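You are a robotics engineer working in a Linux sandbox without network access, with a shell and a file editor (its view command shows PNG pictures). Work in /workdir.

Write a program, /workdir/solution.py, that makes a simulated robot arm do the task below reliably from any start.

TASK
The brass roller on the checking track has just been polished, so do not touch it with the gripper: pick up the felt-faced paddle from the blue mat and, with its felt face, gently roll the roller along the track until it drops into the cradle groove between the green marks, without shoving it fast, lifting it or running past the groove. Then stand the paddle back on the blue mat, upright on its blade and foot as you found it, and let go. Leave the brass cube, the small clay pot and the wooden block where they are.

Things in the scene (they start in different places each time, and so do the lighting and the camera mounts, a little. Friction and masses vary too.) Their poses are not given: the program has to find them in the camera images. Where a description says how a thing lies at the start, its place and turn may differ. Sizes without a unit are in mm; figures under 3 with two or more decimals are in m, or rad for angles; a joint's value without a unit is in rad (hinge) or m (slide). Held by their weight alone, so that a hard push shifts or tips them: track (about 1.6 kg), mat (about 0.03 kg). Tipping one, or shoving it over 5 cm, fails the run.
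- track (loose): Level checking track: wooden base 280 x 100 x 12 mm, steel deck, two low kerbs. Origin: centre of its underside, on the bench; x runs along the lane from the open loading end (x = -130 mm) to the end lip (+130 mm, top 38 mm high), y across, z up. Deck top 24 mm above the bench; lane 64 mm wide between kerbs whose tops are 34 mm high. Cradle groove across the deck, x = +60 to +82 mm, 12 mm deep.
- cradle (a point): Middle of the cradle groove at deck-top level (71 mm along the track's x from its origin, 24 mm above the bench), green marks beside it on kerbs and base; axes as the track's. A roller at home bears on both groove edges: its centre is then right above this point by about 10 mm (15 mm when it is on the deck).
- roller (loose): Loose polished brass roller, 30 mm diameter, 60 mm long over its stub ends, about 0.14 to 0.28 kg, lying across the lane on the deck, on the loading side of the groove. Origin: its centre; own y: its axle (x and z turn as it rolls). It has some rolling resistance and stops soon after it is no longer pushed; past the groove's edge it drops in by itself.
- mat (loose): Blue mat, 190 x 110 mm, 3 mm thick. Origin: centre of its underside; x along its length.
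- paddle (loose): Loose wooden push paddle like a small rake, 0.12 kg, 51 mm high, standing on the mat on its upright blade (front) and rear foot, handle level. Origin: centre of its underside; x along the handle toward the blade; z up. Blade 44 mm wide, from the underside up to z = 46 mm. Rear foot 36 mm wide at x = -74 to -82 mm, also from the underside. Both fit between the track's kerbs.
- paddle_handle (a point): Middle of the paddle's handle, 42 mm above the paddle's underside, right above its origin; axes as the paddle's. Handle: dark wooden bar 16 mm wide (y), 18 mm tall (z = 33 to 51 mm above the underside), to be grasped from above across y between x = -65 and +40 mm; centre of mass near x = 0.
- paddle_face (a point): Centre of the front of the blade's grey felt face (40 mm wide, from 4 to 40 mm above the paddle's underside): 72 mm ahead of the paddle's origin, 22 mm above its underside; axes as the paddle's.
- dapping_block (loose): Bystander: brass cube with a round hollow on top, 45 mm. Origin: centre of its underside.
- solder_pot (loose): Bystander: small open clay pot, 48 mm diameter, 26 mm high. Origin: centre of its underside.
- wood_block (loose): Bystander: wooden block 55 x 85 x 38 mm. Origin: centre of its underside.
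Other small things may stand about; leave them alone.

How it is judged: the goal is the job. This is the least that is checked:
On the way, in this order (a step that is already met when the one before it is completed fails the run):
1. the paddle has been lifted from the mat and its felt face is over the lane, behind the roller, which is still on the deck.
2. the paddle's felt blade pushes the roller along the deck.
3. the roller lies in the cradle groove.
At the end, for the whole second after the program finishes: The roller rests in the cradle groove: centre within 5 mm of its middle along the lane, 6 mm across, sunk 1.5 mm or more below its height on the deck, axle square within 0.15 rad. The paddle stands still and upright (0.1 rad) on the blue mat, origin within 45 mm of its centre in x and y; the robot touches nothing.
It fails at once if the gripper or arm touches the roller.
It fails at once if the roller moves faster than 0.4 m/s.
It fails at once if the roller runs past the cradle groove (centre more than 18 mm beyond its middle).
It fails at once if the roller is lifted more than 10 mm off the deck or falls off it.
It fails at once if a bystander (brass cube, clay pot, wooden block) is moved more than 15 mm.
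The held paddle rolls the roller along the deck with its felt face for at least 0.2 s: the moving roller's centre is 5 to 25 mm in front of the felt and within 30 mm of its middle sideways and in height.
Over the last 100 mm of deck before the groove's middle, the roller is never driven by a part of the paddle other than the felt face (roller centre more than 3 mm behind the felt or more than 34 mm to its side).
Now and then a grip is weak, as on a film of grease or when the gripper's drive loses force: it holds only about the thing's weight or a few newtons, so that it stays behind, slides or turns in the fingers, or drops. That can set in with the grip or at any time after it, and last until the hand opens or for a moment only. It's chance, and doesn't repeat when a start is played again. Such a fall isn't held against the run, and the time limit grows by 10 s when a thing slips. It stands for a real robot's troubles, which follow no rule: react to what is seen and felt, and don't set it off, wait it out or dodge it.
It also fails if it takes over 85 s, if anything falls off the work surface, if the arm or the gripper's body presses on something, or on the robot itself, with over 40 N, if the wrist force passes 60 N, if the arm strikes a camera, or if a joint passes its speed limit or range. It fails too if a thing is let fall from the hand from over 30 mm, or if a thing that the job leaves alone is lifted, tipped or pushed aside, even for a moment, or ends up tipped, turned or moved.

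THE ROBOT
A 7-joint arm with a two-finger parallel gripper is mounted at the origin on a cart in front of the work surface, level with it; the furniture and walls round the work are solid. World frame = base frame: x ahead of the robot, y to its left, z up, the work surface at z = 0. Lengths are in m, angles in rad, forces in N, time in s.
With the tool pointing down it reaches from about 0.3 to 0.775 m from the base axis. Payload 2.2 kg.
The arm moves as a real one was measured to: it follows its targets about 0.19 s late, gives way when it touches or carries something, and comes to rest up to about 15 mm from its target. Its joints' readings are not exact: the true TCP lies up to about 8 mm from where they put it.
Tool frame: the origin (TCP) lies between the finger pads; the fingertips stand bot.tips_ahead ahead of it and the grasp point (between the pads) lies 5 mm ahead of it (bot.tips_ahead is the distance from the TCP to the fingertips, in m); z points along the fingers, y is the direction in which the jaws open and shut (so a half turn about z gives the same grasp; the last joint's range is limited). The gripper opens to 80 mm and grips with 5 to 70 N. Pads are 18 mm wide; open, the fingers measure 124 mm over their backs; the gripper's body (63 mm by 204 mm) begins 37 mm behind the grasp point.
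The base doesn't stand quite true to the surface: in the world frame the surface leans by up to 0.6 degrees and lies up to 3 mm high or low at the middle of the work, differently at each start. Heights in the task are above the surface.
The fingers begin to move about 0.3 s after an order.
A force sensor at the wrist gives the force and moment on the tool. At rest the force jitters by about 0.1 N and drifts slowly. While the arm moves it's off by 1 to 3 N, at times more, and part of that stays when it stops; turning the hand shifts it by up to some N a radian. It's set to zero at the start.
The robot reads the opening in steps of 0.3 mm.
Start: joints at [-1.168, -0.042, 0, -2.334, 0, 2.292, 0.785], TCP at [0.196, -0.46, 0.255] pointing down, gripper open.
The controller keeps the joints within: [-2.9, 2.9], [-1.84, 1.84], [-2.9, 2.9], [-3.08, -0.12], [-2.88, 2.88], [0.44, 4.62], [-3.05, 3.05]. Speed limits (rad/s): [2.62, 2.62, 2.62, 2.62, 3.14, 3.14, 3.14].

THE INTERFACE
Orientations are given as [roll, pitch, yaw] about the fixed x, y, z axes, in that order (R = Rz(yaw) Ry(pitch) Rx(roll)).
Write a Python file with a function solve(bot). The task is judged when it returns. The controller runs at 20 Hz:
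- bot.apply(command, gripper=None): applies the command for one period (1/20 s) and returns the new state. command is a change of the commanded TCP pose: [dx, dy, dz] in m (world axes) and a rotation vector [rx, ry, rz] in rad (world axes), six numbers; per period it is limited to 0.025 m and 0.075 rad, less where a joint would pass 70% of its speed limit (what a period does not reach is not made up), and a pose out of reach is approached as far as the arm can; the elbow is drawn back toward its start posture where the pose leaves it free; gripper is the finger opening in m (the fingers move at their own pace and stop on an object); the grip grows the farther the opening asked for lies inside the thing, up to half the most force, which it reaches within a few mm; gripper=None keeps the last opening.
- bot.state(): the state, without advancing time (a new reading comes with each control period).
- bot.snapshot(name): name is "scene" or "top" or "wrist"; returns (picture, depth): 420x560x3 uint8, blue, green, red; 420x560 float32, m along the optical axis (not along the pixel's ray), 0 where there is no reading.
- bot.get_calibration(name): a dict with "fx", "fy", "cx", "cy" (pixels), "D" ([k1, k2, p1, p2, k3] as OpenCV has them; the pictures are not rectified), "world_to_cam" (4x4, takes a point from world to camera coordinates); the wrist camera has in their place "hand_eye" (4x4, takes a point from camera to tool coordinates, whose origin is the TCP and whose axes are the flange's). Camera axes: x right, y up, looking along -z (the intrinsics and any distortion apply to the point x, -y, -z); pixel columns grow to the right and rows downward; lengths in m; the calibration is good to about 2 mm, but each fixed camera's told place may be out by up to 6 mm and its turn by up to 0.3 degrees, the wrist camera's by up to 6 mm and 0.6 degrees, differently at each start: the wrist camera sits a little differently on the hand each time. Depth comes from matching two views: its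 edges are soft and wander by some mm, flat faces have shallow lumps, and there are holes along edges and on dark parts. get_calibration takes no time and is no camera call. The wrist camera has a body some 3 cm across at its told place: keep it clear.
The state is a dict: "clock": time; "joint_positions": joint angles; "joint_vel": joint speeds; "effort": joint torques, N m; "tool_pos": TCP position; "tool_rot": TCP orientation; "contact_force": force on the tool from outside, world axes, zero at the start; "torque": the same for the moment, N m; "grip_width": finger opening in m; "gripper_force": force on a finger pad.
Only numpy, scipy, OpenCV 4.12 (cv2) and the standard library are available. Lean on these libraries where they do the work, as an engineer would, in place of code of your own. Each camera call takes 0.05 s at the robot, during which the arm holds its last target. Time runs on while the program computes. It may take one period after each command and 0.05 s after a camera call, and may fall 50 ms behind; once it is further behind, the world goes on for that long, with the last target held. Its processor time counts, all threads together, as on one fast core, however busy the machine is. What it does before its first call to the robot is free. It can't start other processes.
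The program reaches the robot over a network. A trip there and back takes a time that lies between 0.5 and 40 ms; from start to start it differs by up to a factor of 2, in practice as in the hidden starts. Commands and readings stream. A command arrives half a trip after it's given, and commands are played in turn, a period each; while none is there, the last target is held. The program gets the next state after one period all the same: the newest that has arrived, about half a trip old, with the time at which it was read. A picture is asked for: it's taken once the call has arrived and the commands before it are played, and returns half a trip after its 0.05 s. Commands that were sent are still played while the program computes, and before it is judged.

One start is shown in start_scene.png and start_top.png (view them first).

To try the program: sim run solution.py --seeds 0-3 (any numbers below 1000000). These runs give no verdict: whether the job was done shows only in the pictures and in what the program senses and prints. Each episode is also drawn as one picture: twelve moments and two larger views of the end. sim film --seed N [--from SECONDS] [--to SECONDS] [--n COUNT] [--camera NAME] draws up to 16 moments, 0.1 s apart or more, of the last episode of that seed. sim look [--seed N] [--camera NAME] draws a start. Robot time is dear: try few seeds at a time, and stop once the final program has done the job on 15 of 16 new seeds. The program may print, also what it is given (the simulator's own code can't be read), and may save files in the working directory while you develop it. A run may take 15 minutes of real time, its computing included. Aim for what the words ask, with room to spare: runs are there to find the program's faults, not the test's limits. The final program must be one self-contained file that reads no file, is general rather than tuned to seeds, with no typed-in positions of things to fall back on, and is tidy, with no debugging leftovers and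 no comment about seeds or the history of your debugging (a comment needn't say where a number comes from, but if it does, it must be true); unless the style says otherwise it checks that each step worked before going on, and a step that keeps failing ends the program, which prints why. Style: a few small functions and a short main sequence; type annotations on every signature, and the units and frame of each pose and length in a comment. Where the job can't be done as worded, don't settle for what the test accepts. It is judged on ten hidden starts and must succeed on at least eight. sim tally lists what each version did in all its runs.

View /workdir/start_scene.png

View /workdir/start_top.png

```bash
cd /workdir; ls -la; sim --help; sim run --help; sim look --help; sim film --help; nproc; python3 -V
```

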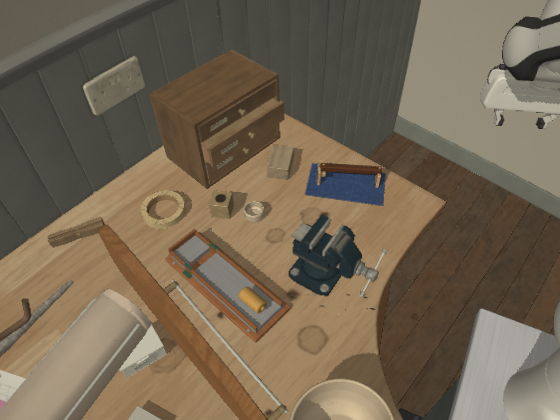

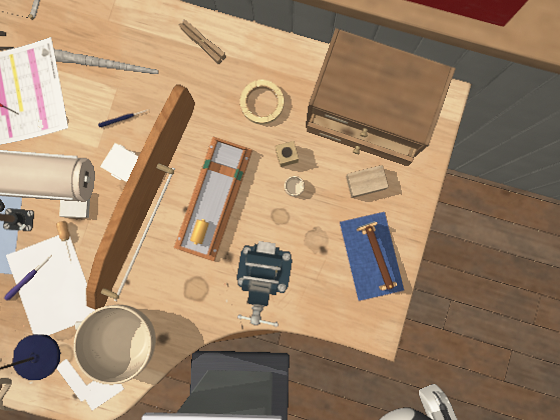

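```text
total 640
drwxr-xr-x  3 agent agent   4096 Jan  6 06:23 .
drwxr-xr-x 23 root  root    4096 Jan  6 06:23 ..
drwxr-xr-x  2 agent agent   4096 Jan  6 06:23 pics
-rw-r--r--  1 agent agent 309757 Jan  1  1970 start_scene.png
-rw-r--r--  1 agent agent 328934 Jan  1  1970 start_top.png
usage: sim [-h] {run,look,film,tally} ...

positional arguments:
  {run,look,film,tally}

options:
  -h, --help            show this help message and exit
usage: sim run [-h] [--seeds SEEDS] [--film] program

positional arguments:
  program

options:
  -h, --help     show this help message and exit
  --seeds SEEDS
  --film
usage: sim look [-h] [--seed SEED] [--camera CAMERA]

options:
  -h, --help       show this help message and exit
  --seed SEED
  --camera CAMERA
usage: sim film [-h] [--seed SEED] [--from START] [--to STOP] [--n N]
                [--camera CAMERA]

options:
  -h, --help       show this help message and exit
  --seed SEED
  --from START
  --to STOP
  --n N
  --camera CAMERA
4
Python 3.13.15
```

```bash
cd /workdir; mkdir -p data; cat > cap.py <<'E'
import numpy as np, pickle, time, os
def solve(bot):
    d={'state':bot.state(),'tips':bot.tips_ahead}
    for n in ('scene','top','wrist'):
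        d[n]=bot.snapshot(n); d[n+'_cal']=bot.get_calibration(n)
    d['top2']=bot.snapshot('top')
    k=len(os.listdir('data'))
    pickle.dump(d,open(f'data/s{k}.pkl','wb'))
    if k==0: print(d['state'],d['tips'],d['top_cal'],d['scene_cal'],d['wrist_cal'], dir(bot))
E
sim run cap.py --seeds 0-7; ls data pics
```

```text
seed 0: ran (1.66 s)
  peaks (forces smoothed over 0.04 s; joint_speed as a share of its limit): {'wrist_N': 0.06, 'joint_speed': 0.0}
seed 1: ran (1.62 s)
  peaks (forces smoothed over 0.04 s; joint_speed as a share of its limit): {'wrist_N': 0.13, 'joint_speed': 0.0}
  printed:
    {'clock': 0.0, 'joint_positions': array([-1.16809447e+00, -4.26634356e-02,  7.20025511e-04, -2.33365509e+00,
            8.47397904e-06,  2.29259371e+00,  7.85386689e-01]), 'joint_vel': array([-0.00094981, -0.00067339,  0.00113392,  0.00078631,  0.00036538,
            0.00063904,  0.00048321]), 'effort': array([  0.08091491, -26.31084509,   0.14520953,  20.69515549,
             0.52860451,   2.24251905,   0.0820555 ]), 'tool_pos': array([ 0.19641248, -0.46016755,  0.25552561]), 'tool_rot': array([ 3.14156830e+00, -1.60204670e-03, -1.16737033e+00]), 'contact_force': array([0., 0., 0.]), 'torque': array([ 0.00488912, -0.01118607,  0.00330951]), 'gripper_force': 0.0, 'grip_width': 0.080372} 0.0136 {'fx': 578.9590091469372, 'fy': 578.9590091469372, 'cx': 283.0656778297157, 'cy': 211.6601739574195, 'D': array([0.07326118, 0.        , 0.        , 0.        , 0.        ]), 'world_to_cam': array([[-0.01925313, -0.99979373,  0.00646583, -0.15970023],
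           [ 0.99925032, -0.01902461,  0.03371725, -0.59019587],
           [-0.03358728,  0.00711014,  0.9994105 , -1.34679223],
           [ 0.        ,  0.        ,  0.        ,  1.        ]])} {'fx': 454.80769844949356, 'fy': 454.80769844949356, 'cx': 286.0050882830113, 'cy': 212.37987488622025, 'D': array([-0.12250936,  0.        ,  0.        ,  0.        ,  0.        ]), 'world_to_cam': array([[-0.87195738, -0.48956789,  0.00368916,  0.47429574],
           [ 0.38298858, -0.67739887,  0.62805296, -0.37688119],
           [-0.30497553,  0.54904832,  0.77816185, -0.74491748],
           [ 0.        ,  0.        ,  0.        ,  1.        ]])} {'fx': 400.3579488095462, 'fy': 400.3579488095462, 'cx': 283.75782061460376, 'cy': 203.78783898608694, 'D': array([-0.00124793,  0.        ,  0.        ,  0.        ,  0.        ]), 'hand_eye': array([[ 1.48623865e-04,  9.40083140e-01,  3.40945258e-01,
             7.35328455e-02],
           [ 9.99999872e-01,  2.49751045e-05, -5.04780509e-04,
             2.04519153e-02],
           [-4.83050789e-04,  3.40945289e-01, -9.40083016e-01,
            -7.96492913e-02],
           [ 0.00000000e+00,  0.00000000e+00,  0.00000000e+00,
             1.00000000e+00]])} ['IKError', '__class__', '__delattr__', '__dict__', '__dir__', '__doc__', '__eq__', '__format__', '__ge__', '__getattribute__', '__getstate__', '__gt__', '__hash__', '__init__', '__init_subclass__', '__le__', '__lt__', '__module__', '__ne__', '__new__', '__reduce__', '__reduce_ex__', '__repr__', '__setattr__', '__sizeof__', '__str__', '__subclasshook__', '__weakref__', 'apply', 'get_calibration', 'snapshot', 'state', 'tips_ahead']
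seed 2: ran (1.62 s)
  peaks (forces smoothed over 0.04 s; joint_speed as a share of its limit): {'wrist_N': 0.05, 'joint_speed': 0.0}
seed 3: ran (1.64 s)
  peaks (forces smoothed over 0.04 s; joint_speed as a share of its limit): {'wrist_N': 0.04, 'joint_speed': 0.0}
seed 4: ran (1.66 s)
  peaks (forces smoothed over 0.04 s; joint_speed as a share of its limit): {'wrist_N': 0.08, 'joint_speed': 0.0}
seed 5: ran (1.66 s)
  peaks (forces smoothed over 0.04 s; joint_speed as a share of its limit): {'wrist_N': 0.07, 'joint_speed': 0.0}
seed 6: ran (1.66 s)
  peaks (forces smoothed over 0.04 s; joint_speed as a share of its limit): {'wrist_N': 0.04, 'joint_speed': 0.0}
seed 7: ran (1.6 s)
  peaks (forces smoothed over 0.04 s; joint_speed as a share of its limit): {'wrist_N': 0.07, 'joint_speed': 0.0}
8 run
data:
s0.pkl
s1.pkl
s2.pkl
s3.pkl
s4.pkl
s5.pkl
s6.pkl
s7.pkl

pics:
```

```bash
cd /workdir; cat > v.py <<'E'
import pickle,cv2,numpy as np
D=[pickle.load(open(f'data/s{k}.pkl','rb')) for k in range(8)]
for n in ('top','scene','wrist'):
    im=[d[n][0] for d in D]; im.append(im[0]*0)
    cv2.imwrite(f'm_{n}.png',np.vstack([np.hstack(im[i*3:i*3+3]) for i in range(3)]))
E
python3 v.py
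```

View /workdir/m_top.png

View /workdir/m_scene.png

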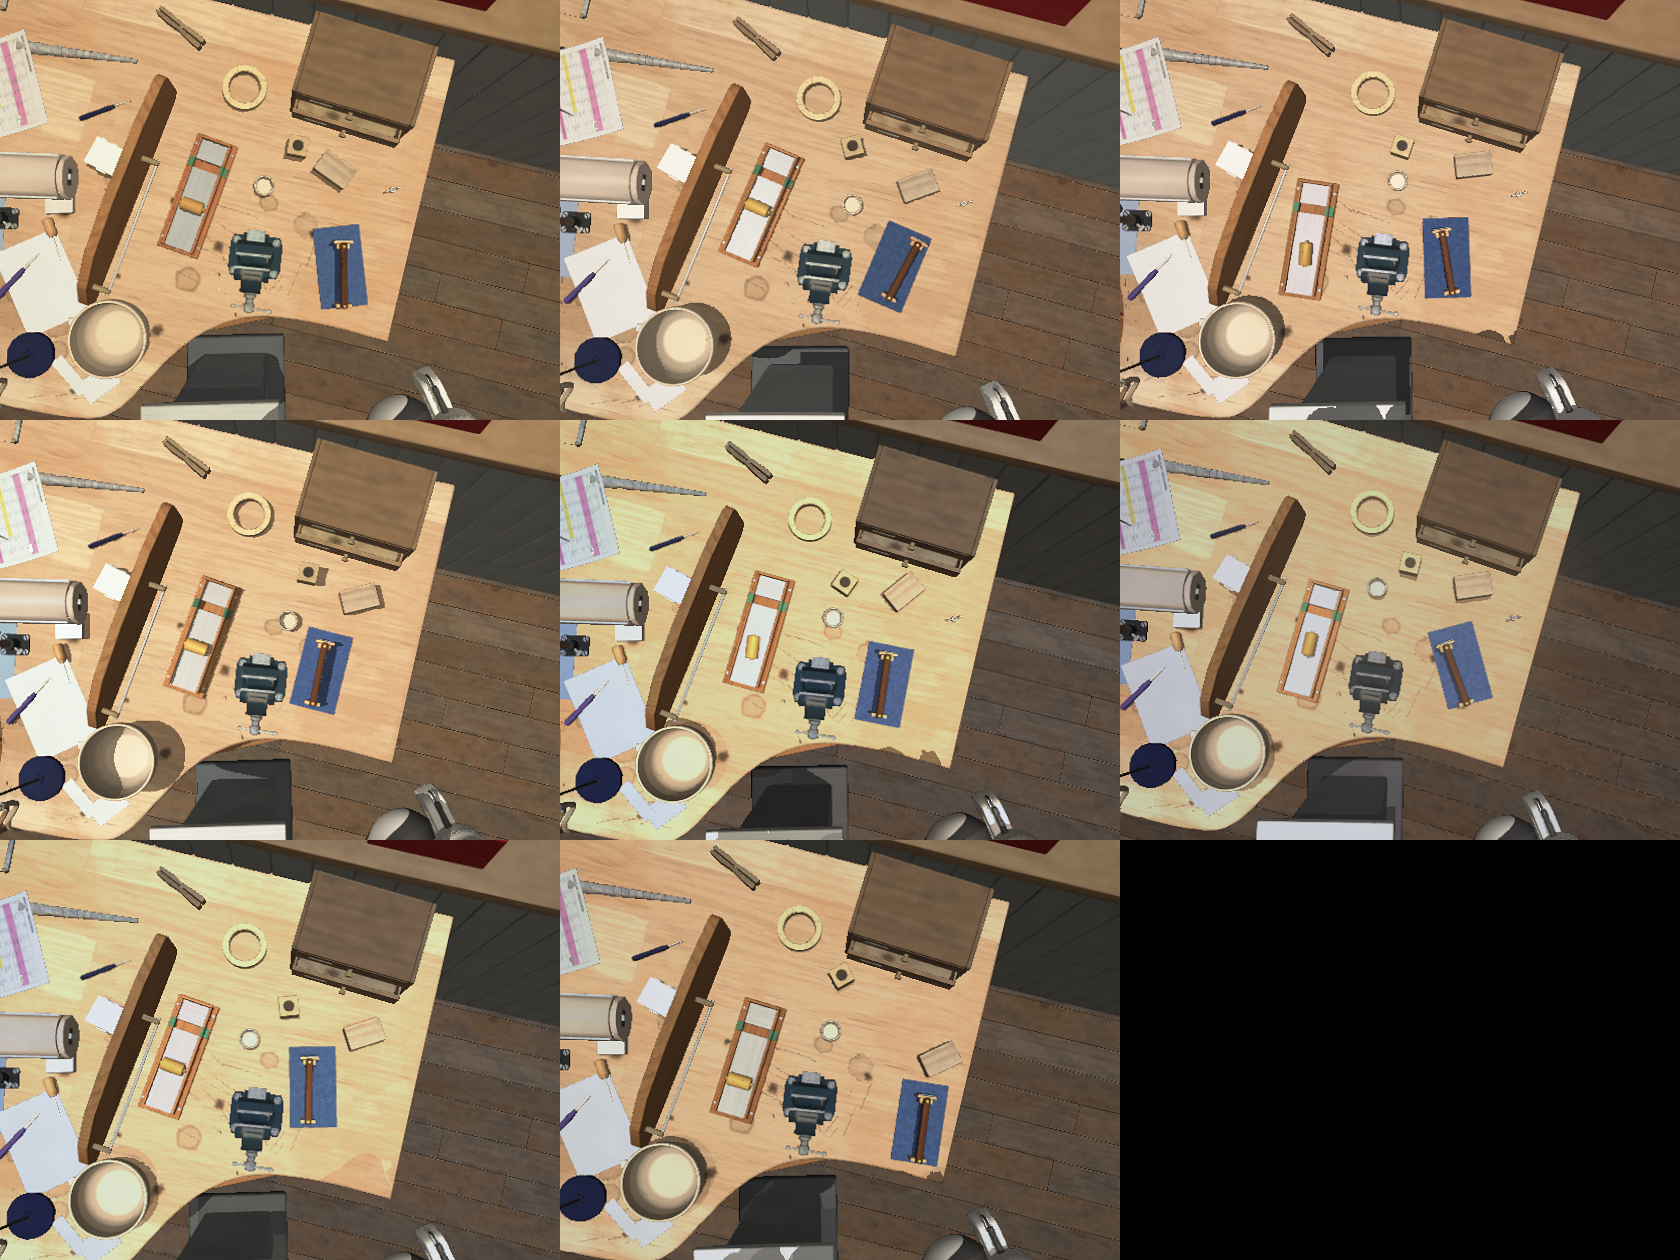

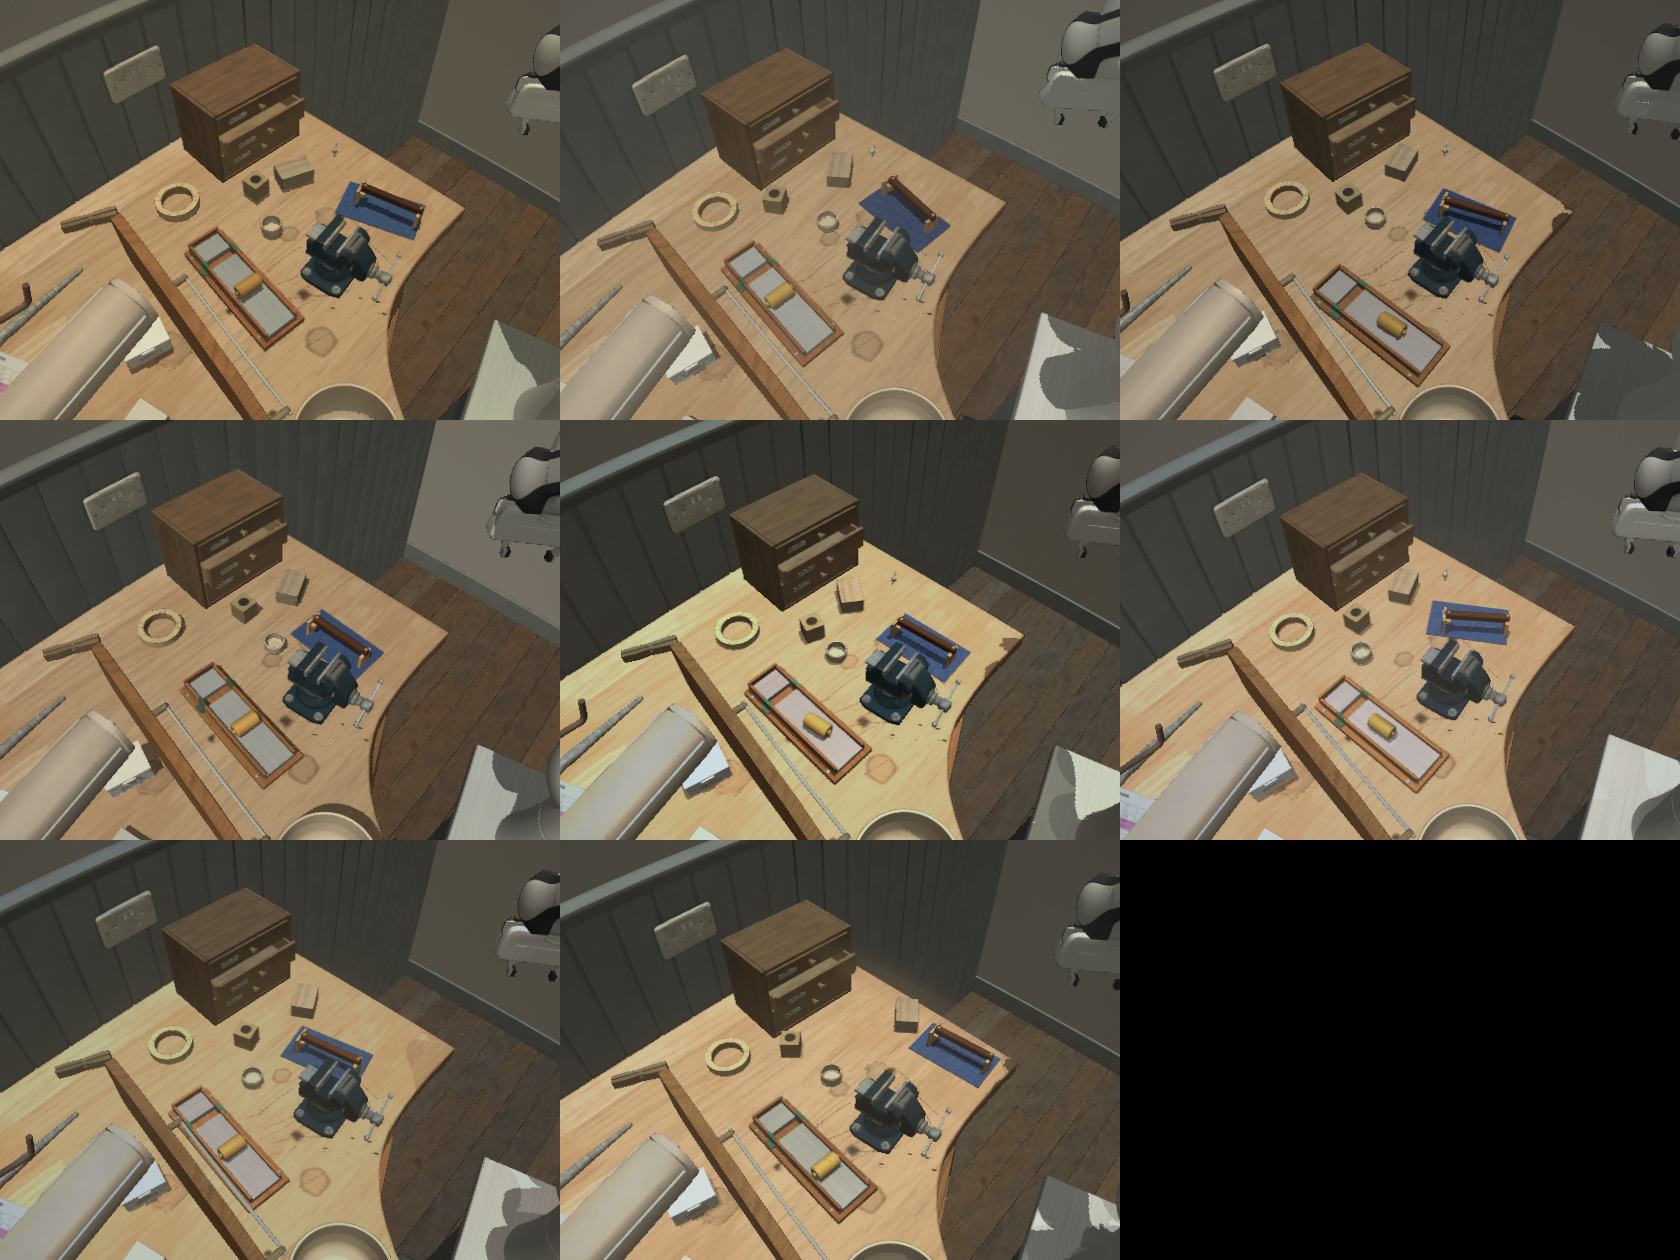

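```bash
cd /workdir; cat > geo.py <<'E'
import pickle,cv2,numpy as np
from scipy.spatial.transform import Rotation as Rot
def cloud(img,depth,cal,T=None):
    K=np.array([[cal['fx'],0,cal['cx']],[0,cal['fy'],cal['cy']],[0,0,1]])
    u,v=np.meshgrid(np.arange(560.),np.arange(420.))
    n=cv2.undistortPoints(np.dstack([u,v]).reshape(-1,1,2),K,cal['D']).reshape(420,560,2)
    P=np.dstack([n[...,0]*depth,-n[...,1]*depth,-depth])
    if T is None: T=np.linalg.inv(cal['world_to_cam'])
    W=P@T[:3,:3].T+T[:3,3]; W[depth==0]=np.nan
    return W
E
cat > v.py <<'E'
from geo import *
D=[pickle.load(open(f'data/s{k}.pkl','rb')) for k in range(8)]
out=[]
for k in (2,6):
    d=D[k]
    W=cloud(*d['top'],d['top_cal'])
    z=np.nan_to_num(W[...,2],nan=-1)
    c=cv2.applyColorMap(np.clip((z+.01)/.16*255,0,255).astype(np.uint8),cv2.COLORMAP_TURBO); c[z==-1]=0
    s=np.s_[70:350,60:400]
    out.append(np.hstack([cv2.resize(x[s],None,fx=2.6,fy=2.6,interpolation=cv2.INTER_CUBIC) for x in (d['top'][0],c)]))
cv2.imwrite('a.png',np.vstack(out))
d=D[6];W=cloud(*d['top'],d['top_cal'])
for p in [(165,100),(130,180),(90,300),(150,180),(140,215),(255,255),(255,275),(110,320),(350,130),(175,215),(310,250),(250,150)]:
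    print(p,W[p[1],p[0]].round(3))
print(np.linalg.inv(d['scene_cal']['world_to_cam'])[:3,3])
E
python3 v.py
```

View /workdir/a.png

```text
(165, 100) [0.864 0.07  0.139]
(130, 180) [0.691 0.14  0.167]
(90, 300) [0.444 0.242 0.111]
(150, 180) [0.701 0.118 0.079]
(140, 215) [0.629 0.159 0.009]
(255, 255) [ 0.527 -0.11   0.096]
(255, 275) [ 0.484 -0.109  0.092]
(110, 320) [0.396 0.213 0.067]
(350, 130) [ 0.783 -0.32   0.165]
(175, 215) [0.625 0.074 0.026]
(310, 250) [ 0.534 -0.234  0.04 ]
(250, 150) [ 0.775 -0.102  0.002]
[0.32411266 0.39072886 0.8380669 ]
```

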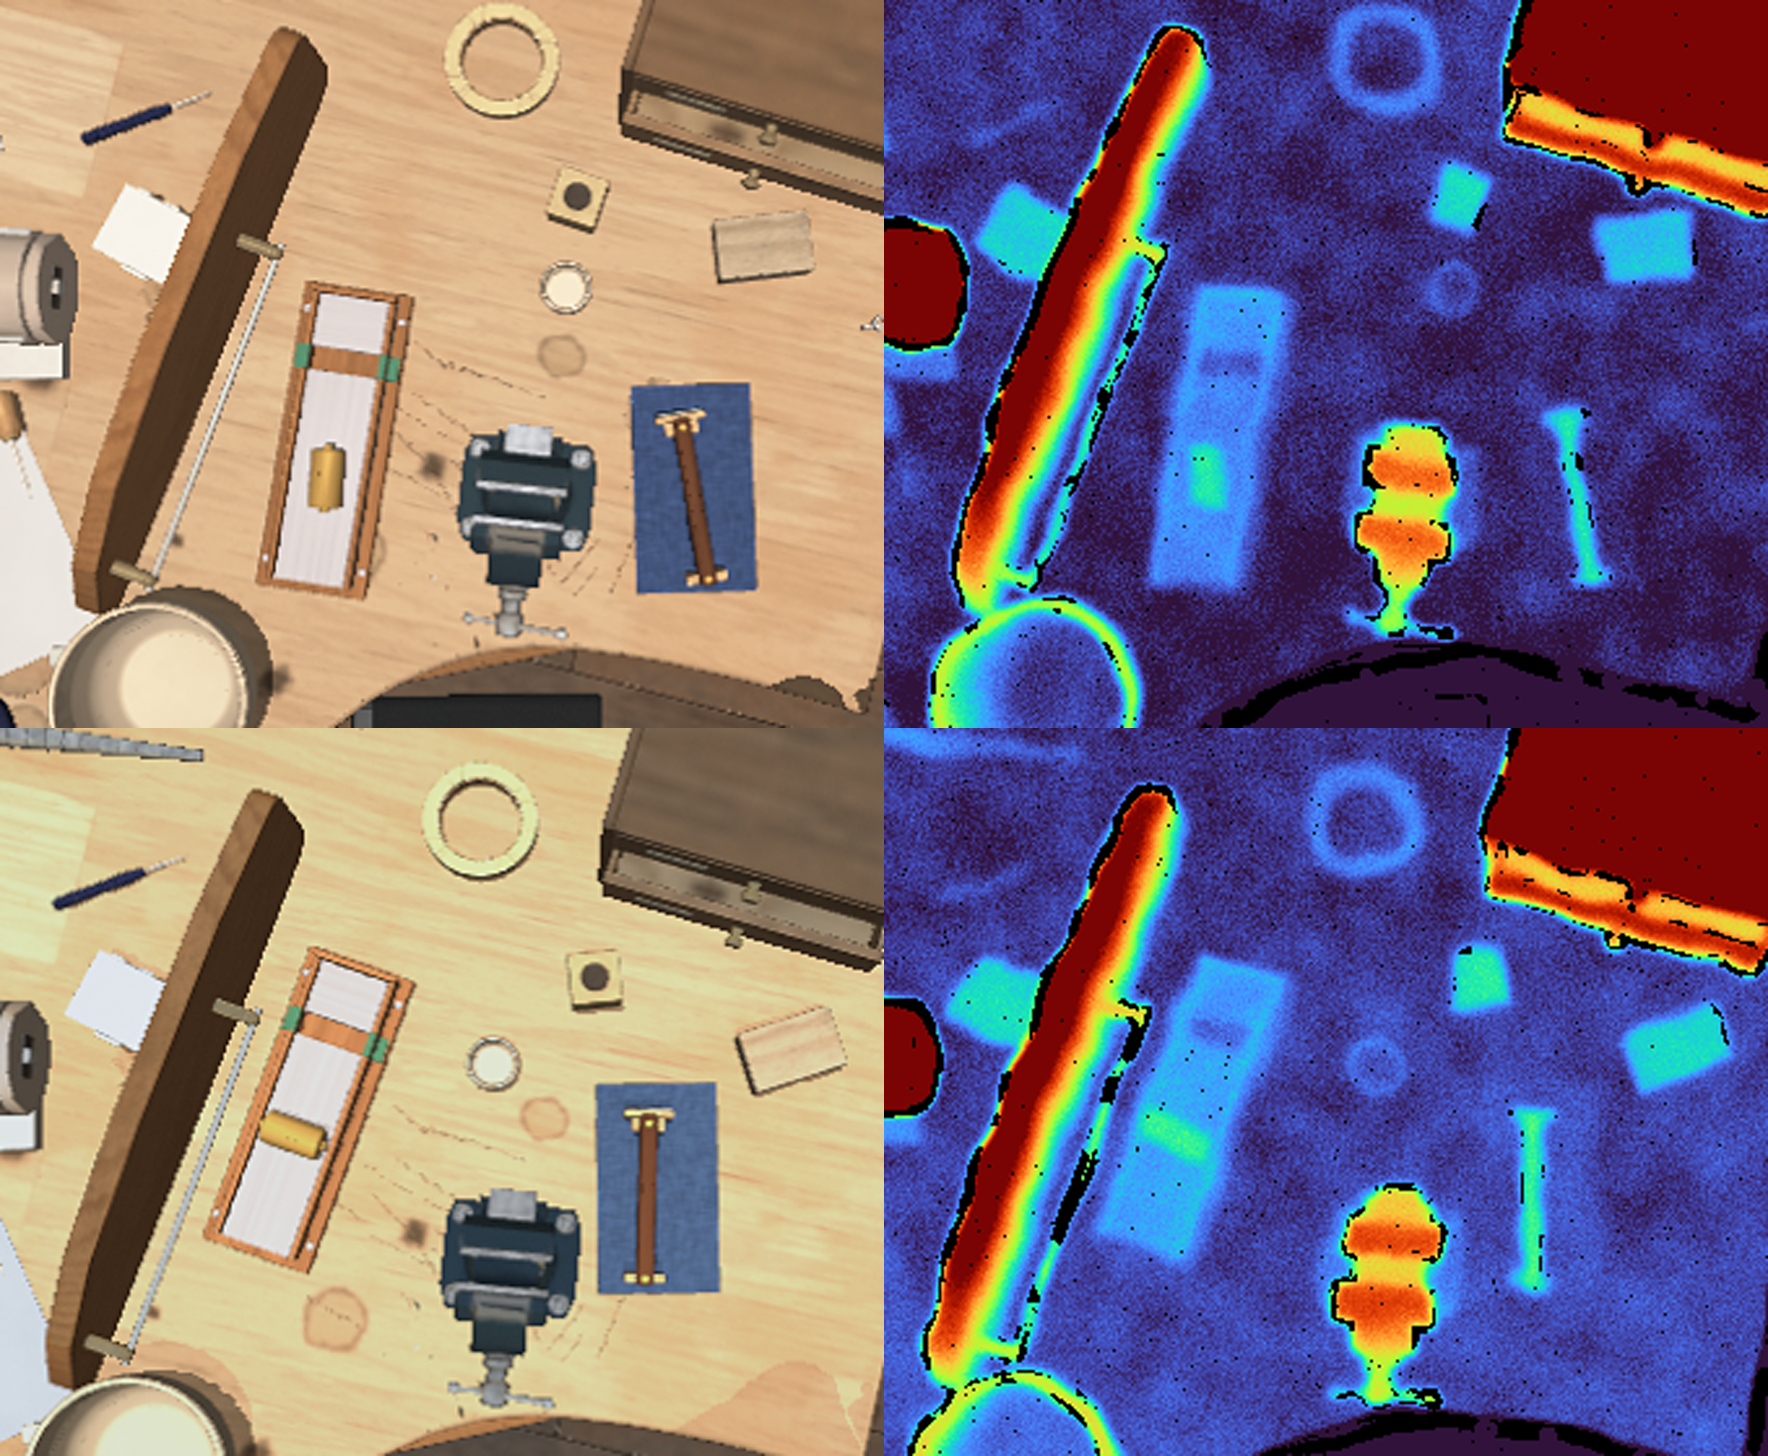

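```bash
cd /workdir; cat > cap2.py <<'E'
import numpy as np, pickle, os, cv2
from scipy.spatial.transform import Rotation as Rot
def solve(bot):
    s=bot.state(); log=[]; shots=[]
    cp=s['tool_pos'].copy(); cr=Rot.from_euler('xyz',s['tool_rot'])
    def go(p,yaw,T,hold=20,g=None):
        nonlocal cp,cr
        p0,r0=cp.copy(),cr; r1=Rot.from_euler('xyz',[np.pi,0,yaw]); dr=(r1*r0.inv()).as_rotvec()
        n=int(T*20)
        for i in range(1,n+1+hold):
            t=min(i/n,1); t=t*t*(3-2*t)
            q=p0+(np.array(p)-p0)*t; r=Rot.from_rotvec(dr*t)*r0
            s=bot.apply(np.r_[q-cp,(r*cr.inv()).as_rotvec()],g); cp,cr=q,r
            log.append((s,q,r.as_quat()))
        shots.append((bot.state(),bot.snapshot('wrist')))
        print(np.round((s['tool_pos']-cp)*1e3,1),np.round((Rot.from_euler('xyz',s['tool_rot'])*cr.inv()).as_rotvec(),3),s['contact_force'].round(1))
    top=bot.snapshot('top')
    go([.47,-.27,.25],0,2)
    go([.49,-.27,.16],0,1,g=.04)
    go([.47,-.27,.25],0,1)
    go([.56,.07,.25],-.15,2,g=.016)
    go([.54,.06,.19],-.15,1,g=0)
    go([.52,.05,.12],-.15,1,g=.016)
    pickle.dump(dict(top=top,top_cal=bot.get_calibration('top'),cal=bot.get_calibration('wrist'),log=log,shots=shots),open('data/w.pkl','wb'))
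E
sim run cap2.py --seeds 2; cat > v.py <<'E'
from geo import *
d=pickle.load(open('data/w.pkl','rb'))
o=[]
for s,(im,de) in d['shots']:
    c=cv2.applyColorMap(np.clip(de/.4*255,0,255).astype(np.uint8),cv2.COLORMAP_TURBO); c[de==0]=0
    o.append(np.vstack([im,c])); print(de[de>0].min())
cv2.imwrite('a.png',np.vstack([np.hstack(o[:3]),np.hstack(o[3:])]))
E
python3 v.py; python3 -c "import mujoco"; python3 -c "import matplotlib"; which gcc
```

View /workdir/a.png

```text
seed 2: ran (15.86 s)
  peaks (forces smoothed over 0.04 s; joint_speed as a share of its limit): {'wrist_N': 0.79, 'joint_speed': 0.2}
  printed:
    [-0.8  3.1  0.4] [-0.002 -0.013 -0.015] [ 0.1  0.3 -0.1]
    [-3.2  2.9  1.5] [0.011 0.006 0.008] [-0.1  0.1 -0.1]
    [ 5.  -3.2 -1.4] [-0.022 -0.006 -0.007] [-0.1  0.2 -0.1]
    [-1.1 -0.3 -0.6] [ 0.008 -0.017  0.007] [ 0.1  0.2 -0.2]
    [ 0.3 -0.2  1.6] [-0.001  0.016 -0.006] [0.1 0.2 0.1]
    [0.3 0.2 1.4] [-0.002  0.015 -0.013] [0.  0.3 0. ]
seed 2 drawn, picture: /workdir/pics/film_9_2.png
1 run
0.07905839
0.07875868
0.07946171
0.07909293
0.078852996
0.07964669
Traceback (most recent call last):
  File "<string>", line 1, in <module>
    import matplotlib
ModuleNotFoundError: No module named 'matplotlib'
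which: no gcc in (/usr/local/sbin:/usr/local/bin:/usr/sbin:/usr/bin:/sbin:/bin)
```

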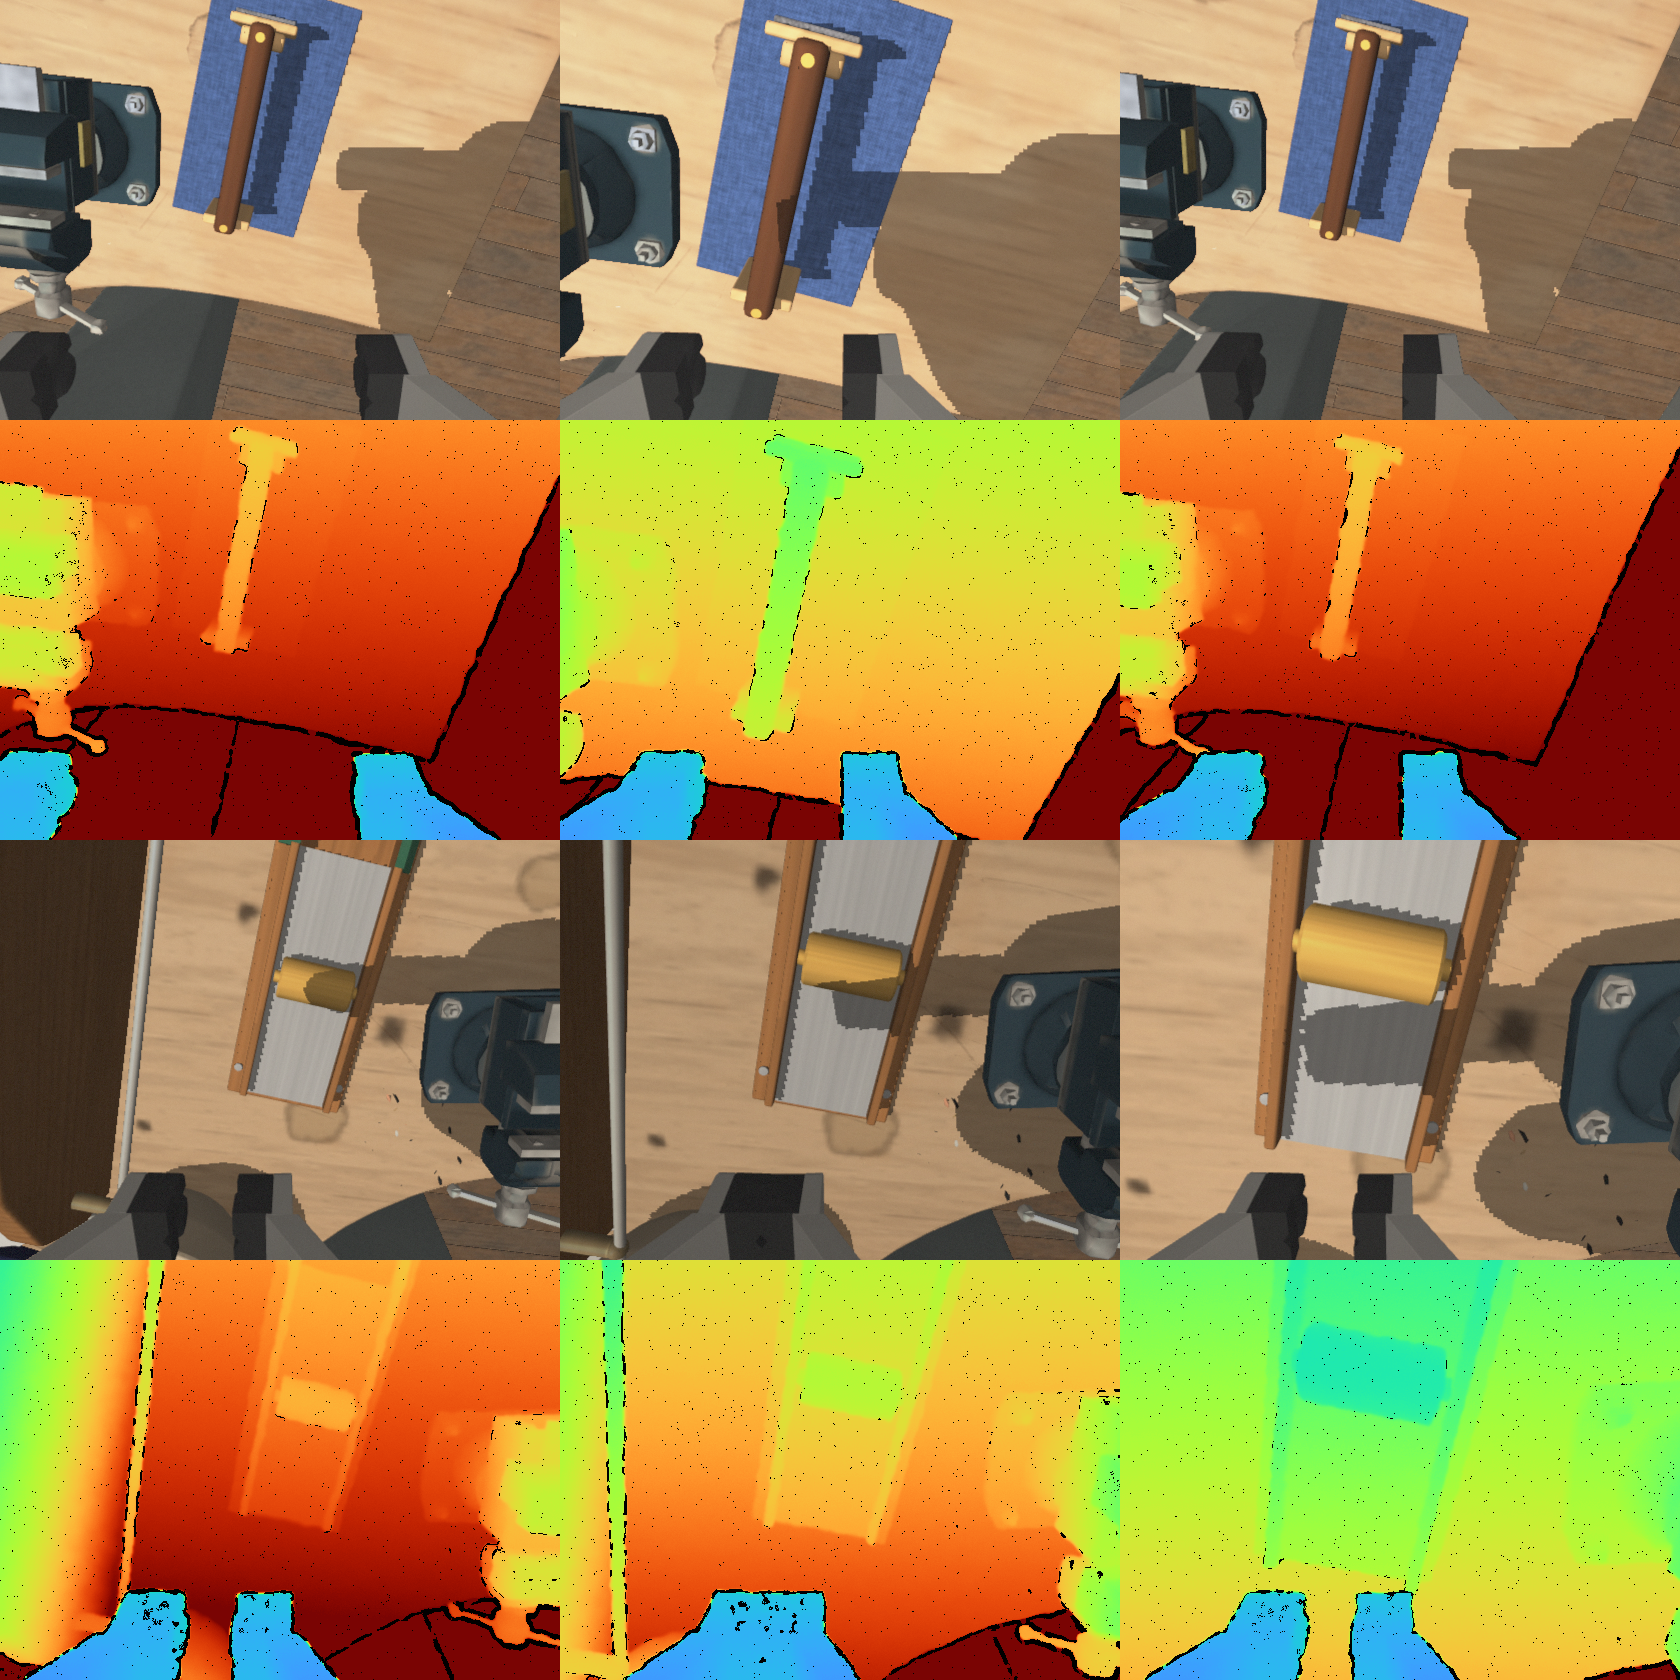

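```bash
cd /workdir; python3 -c "import mujoco; print(mujoco.__version__)"; cat > v.py <<'E'
from geo import *
d=pickle.load(open('data/w.pkl','rb'))
def TT(s):
    T=np.eye(4);T[:3,:3]=Rot.from_euler('xyz',s['tool_rot']).as_matrix();T[:3,3]=s['tool_pos'];return T
o=[]
for k,c in ((1,(.53,-.23)),(5,(.55,.05))):
    s,(im,de)=d['shots'][k]
    W=cloud(im,de,d['cal'],TT(s)@d['cal']['hand_eye'])
    ok=np.isfinite(W[...,0])&(de>.125)
    P=W[ok];C=im[ok]; i=np.argsort(P[:,2]);P=P[i];C=C[i]
    A=np.zeros((800,560,3),np.uint8);B=A.copy()
    col=cv2.applyColorMap(np.clip((P[:,2]+.01)/.075*255,0,255).astype(np.uint8)[:,None],cv2.COLORMAP_TURBO)[:,0]
    u=(280-(P[:,1]-c[1])*4000).astype(int);v=(400-(P[:,0]-c[0])*4000).astype(int)
    m=(u>=0)&(u<557)&(v>=0)&(v<797)
    for a in range(3):
        for b in range(3):
            A[v[m]+a,u[m]+b]=C[m];B[v[m]+a,u[m]+b]=col[m]
    o+= [A,B]
cv2.imwrite('a.png',np.hstack(o))
for k in range(6):
    s,(im,de)=d['shots'][k]
    W=cloud(im,de,d['cal'],d['cal']['hand_eye'])
    m=(de>0)&(de<.125)&(im.max(2)<60); m=cv2.erode(m.astype(np.uint8),np.ones((3,3)))>0
    P=W[m]*1e3
    for sg in (1,-1):
        Q=P[P[:,1]*sg>0]; print(k,s['grip_width'],np.percentile(Q,[2,50,98],axis=0).T.round(1).tolist())
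    W=cloud(im,de,d['cal'],TT(s)@d['cal']['hand_eye']); P=W[np.abs(W[...,2])<.008]
    print('plane',np.linalg.lstsq(np.c_[P[:,:2]-[.53,-.1],np.ones(len(P))],P[:,2],rcond=None)[0].round(4))
for s,q,r in d['log'][100:200:2]:
    print(round(s['clock'],2),(q*1e3).round(1),((s['tool_pos']-q)*1e3).round(1),((Rot.from_euler('xyz',s['tool_rot'])*Rot.from_quat(r).inv()).as_rotvec()*1e3).round(),s['contact_force'].round(1))
E
python3 v.py
```

View /workdir/a.png

```text
3.10.0
0 0.080372 [[-10.4, 1.1, 4.5], [40.3, 43.8, 49.0], [-5.4, -3.1, 9.2]]
0 0.080372 [[-11.6, -0.9, 4.7], [-47.9, -41.4, -39.3], [-4.8, -0.8, 11.0]]
plane [ 0.0047 -0.0211 -0.0024]
1 0.039903 [[-10.2, 3.4, 4.7], [20.8, 24.5, 28.9], [-5.2, -2.5, 8.6]]
1 0.039903 [[-11.1, 0.2, 4.6], [-27.7, -21.5, -19.2], [-4.9, -0.8, 10.6]]
plane [ 0.0075 -0.0179 -0.0013]
2 0.039903 [[-10.3, 2.8, 4.6], [20.8, 24.5, 28.8], [-5.3, -3.8, 8.2]]
2 0.039903 [[-10.8, 0.1, 4.7], [-27.6, -21.8, -19.1], [-5.0, -1.8, 10.2]]
plane [ 0.0048 -0.0209 -0.0025]
3 0.016131 [[-10.2, 2.0, 4.6], [8.5, 12.6, 17.0], [-5.2, -3.9, 8.2]]
3 0.016131 [[-10.7, -0.3, 4.7], [-15.6, -10.3, -7.3], [-5.1, -3.4, 10.1]]
plane [ 0.0157 -0.0165  0.0052]
4 0.000566 [[-10.3, 1.9, 4.6], [0.2, 4.4, 9.1], [-5.3, -3.9, 8.5]]
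4 0.000566 [[-10.4, 1.9, 4.7], [-8.2, -3.8, -0.2], [-5.2, -3.9, 8.8]]
plane [ 0.0158 -0.0172  0.0054]
5 0.016131 [[-10.4, 2.3, 4.6], [8.7, 12.6, 16.8], [-5.2, -3.8, 8.3]]
5 0.016131 [[-10.9, -0.6, 4.6], [-15.6, -10.2, -7.4], [-5.0, -2.9, 10.3]]
plane [ 0.0148 -0.0137  0.005 ]
5.28 [ 489.9 -270.   160.7] [-3.2  2.8  0.8] [10.  6.  8.] [0.  0.1 0.1]
5.38 [ 488.8 -270.   165.5] [-2.   2.8 -4. ] [10.  7.  8.] [ 0.   0.5 -0.1]
5.47 [ 486.9 -270.   174.1] [  0.1   2.5 -12.3] [9. 6. 8.] [-0.   0.2 -0.2]
5.58 [ 484.4 -270.   185.4] [  3.6   1.5 -22.1] [7. 4. 8.] [-0.5  0.9 -0.2]
5.67 [ 481.5 -270.   198.3] [  7.5  -0.1 -30.7] [ 2. -3.  6.] [ 0.6 -0.  -1.2]
5.78 [ 478.5 -270.   211.7] [ 10.2  -1.5 -35.9] [-3. -7.  5.] [ 0.3 -0.4  0.2]
5.88 [ 475.6 -270.   224.6] [ 11.2  -2.4 -36.8] [-6. -6.  2.] [ 0.7 -1.5 -0.1]
5.97 [ 473.1 -270.   235.9] [ 11.3  -3.  -33.7] [-9. -5.  0.] [-0.4  1.1 -0.7]
6.08 [ 471.2 -270.   244.5] [ 10.4  -3.3 -27.7] [-12.  -5.  -2.] [-1.3  0.2  1.4]
6.17 [ 470.1 -270.   249.3] [  8.8  -3.3 -19.4] [-16.  -5.  -4.] [0.  0.9 0.8]
6.28 [ 470. -270.  250.] [ 6.8 -3.3 -9.9] [-18.  -6.  -6.] [-0.2 -1.2  0.4]
6.38 [ 470. -270.  250.] [ 5.5 -3.3 -3.6] [-20.  -7.  -7.] [-0.2  0.8  0.3]
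6.47 [ 470. -270.  250.] [ 5.2 -3.2 -1.4] [-22.  -8.  -7.] [-0.   0.5  0.5]
6.58 [ 470. -270.  250.] [ 5.1 -3.1 -1.4] [-21.  -7.  -7.] [-0.   0.  -0.2]
6.67 [ 470. -270.  250.] [ 5.  -3.1 -1.4] [-21.  -7.  -7.] [-0.1  0.2 -0.3]
6.78 [ 470. -270.  250.] [ 5.  -3.1 -1.4] [-22.  -7.  -7.] [-0.2  0.3 -0.1]
6.88 [ 470. -270.  250.] [ 5.  -3.1 -1.4] [-22.  -7.  -7.] [-0.1  0.   0. ]
6.97 [ 470. -270.  250.] [ 5.  -3.1 -1.4] [-22.  -6.  -7.] [-0.2  0.1 -0.1]
7.08 [ 470. -270.  250.] [ 5.  -3.1 -1.4] [-22.  -6.  -7.] [ 0.   0.3 -0. ]
7.17 [ 470. -270.  250.] [ 5.  -3.2 -1.4] [-22.  -6.  -7.] [ 0.1  0.4 -0.1]
7.36 [ 470.2 -269.4  250. ] [ 4.8 -3.8 -1.4] [-22.  -6.  -7.] [-0.2  0.3 -0. ]
7.46 [ 471.4 -264.5  250. ] [ 3.6 -8.6 -1.4] [-22.  -6.  -4.] [-0.1  0.3  0. ]
7.56 [ 473.9 -255.4  250. ] [  1.5 -17.   -1.5] [-22.  -6.   1.] [ 0.1 -0.2  0.2]
7.66 [ 477.3 -242.4  250. ] [ -0.4 -26.9  -1.7] [-21.  -6.  12.] [ 0.5 -0.5  0.5]
7.76 [ 481.6 -226.1  250. ] [ -1.9 -36.4  -2.6] [-18.  -5.  23.] [-1.4 -0.4 -0.7]
7.86 [ 486.7 -207.   250. ] [ -2.9 -43.8  -3.7] [-16.  -3.  30.] [-1.9 -1.2  0.2]
7.96 [ 492.3 -185.6  250. ] [ -3.2 -48.8  -4.3] [-14.  -1.  35.] [-1.  -0.5  0.2]
8.06 [ 498.5 -162.4  250. ] [ -3.3 -51.8  -4.4] [-12.  -1.  38.] [-0.6 -0.2  1.4]
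8.16 [ 505. -138.  250.] [ -3.6 -53.6  -4.1] [-11.  -0.  41.] [ 0.2 -1.1  0.9]
8.26 [ 511.6 -112.7  250. ] [ -4.1 -54.5  -3.6] [-11.  -0.  43.] [ 0.3  0.5 -0.6]
8.36 [518.4 -87.3 250. ] [ -4.7 -54.6  -3.2] [-10.  -1.  45.] [-0.8  0.1 -0. ]
8.46 [525. -62. 250.] [ -5.2 -53.8  -2.9] [-9. -2. 45.] [ 2.5 -0.9 -0.1]
8.56 [531.5 -37.6 250. ] [ -6.5 -51.9  -2.8] [-8. -3. 44.] [ 1.1  0.1 -1.3]
8.66 [537.7 -14.4 250. ] [ -8.8 -49.1  -2.7] [-7. -4. 43.] [ 1.3  0.7 -1.1]
8.76 [543.3   7.  250. ] [-11.4 -45.4  -2. ] [-6. -6. 41.] [ 1.3  0.9 -1. ]
8.86 [548.4  26.1 250. ] [-12.9 -40.9  -0.2] [ -5. -11.  38.] [-1.1 -0.4  0. ]
8.96 [552.7  42.4 250. ] [-13.  -35.6   1.3] [ -2. -16.  34.] [-1.4 -0.1 -0.4]
9.06 [556.1  55.4 250. ] [-11.9 -29.3   2. ] [  2. -20.  30.] [ 0.2 -0.6  1. ]
9.16 [558.6  64.5 250. ] [-10.3 -22.1   1.8] [  6. -21.  25.] [ 0.4 -0.4 -1.1]
9.26 [559.8  69.4 250. ] [ -8.  -13.9   1.3] [ 10. -20.  20.] [ 0.6  1.  -0.9]
9.36 [560.  70. 250.] [-5.3 -4.9  0.8] [ 13. -19.  15.] [0.5 1.  0.8]
9.46 [560.  70. 250.] [-3.4  0.8  0.3] [ 15. -17.  12.] [0.8 0.8 0.3]
9.56 [560.  70. 250.] [-2.3  2.4 -0.2] [ 15. -17.  11.] [ 0.3  0.2 -0. ]
9.66 [560.  70. 250.] [-1.7  1.5 -0.4] [ 14. -16.   9.] [ 0.6 -0.   0.2]
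9.76 [560.  70. 250.] [-1.4  0.3 -0.5] [ 13. -16.   7.] [-0.2 -0.2 -0.2]
9.86 [560.  70. 250.] [-1.3 -0.2 -0.4] [ 12. -16.   6.] [ 0.1  0.1 -0.2]
9.96 [560.  70. 250.] [-1.2 -0.3 -0.4] [ 11. -16.   6.] [-0.   0.1 -0.1]
10.06 [560.  70. 250.] [-1.2 -0.3 -0.5] [ 11. -17.   7.] [0.1 0.1 0.2]
10.16 [560.  70. 250.] [-1.2 -0.2 -0.6] [ 10. -17.   7.] [-0.1  0.3 -0.1]
10.26 [560.  70. 250.] [-1.2 -0.2 -0.6] [  9. -17.   7.] [-0. -0. -0.]
```

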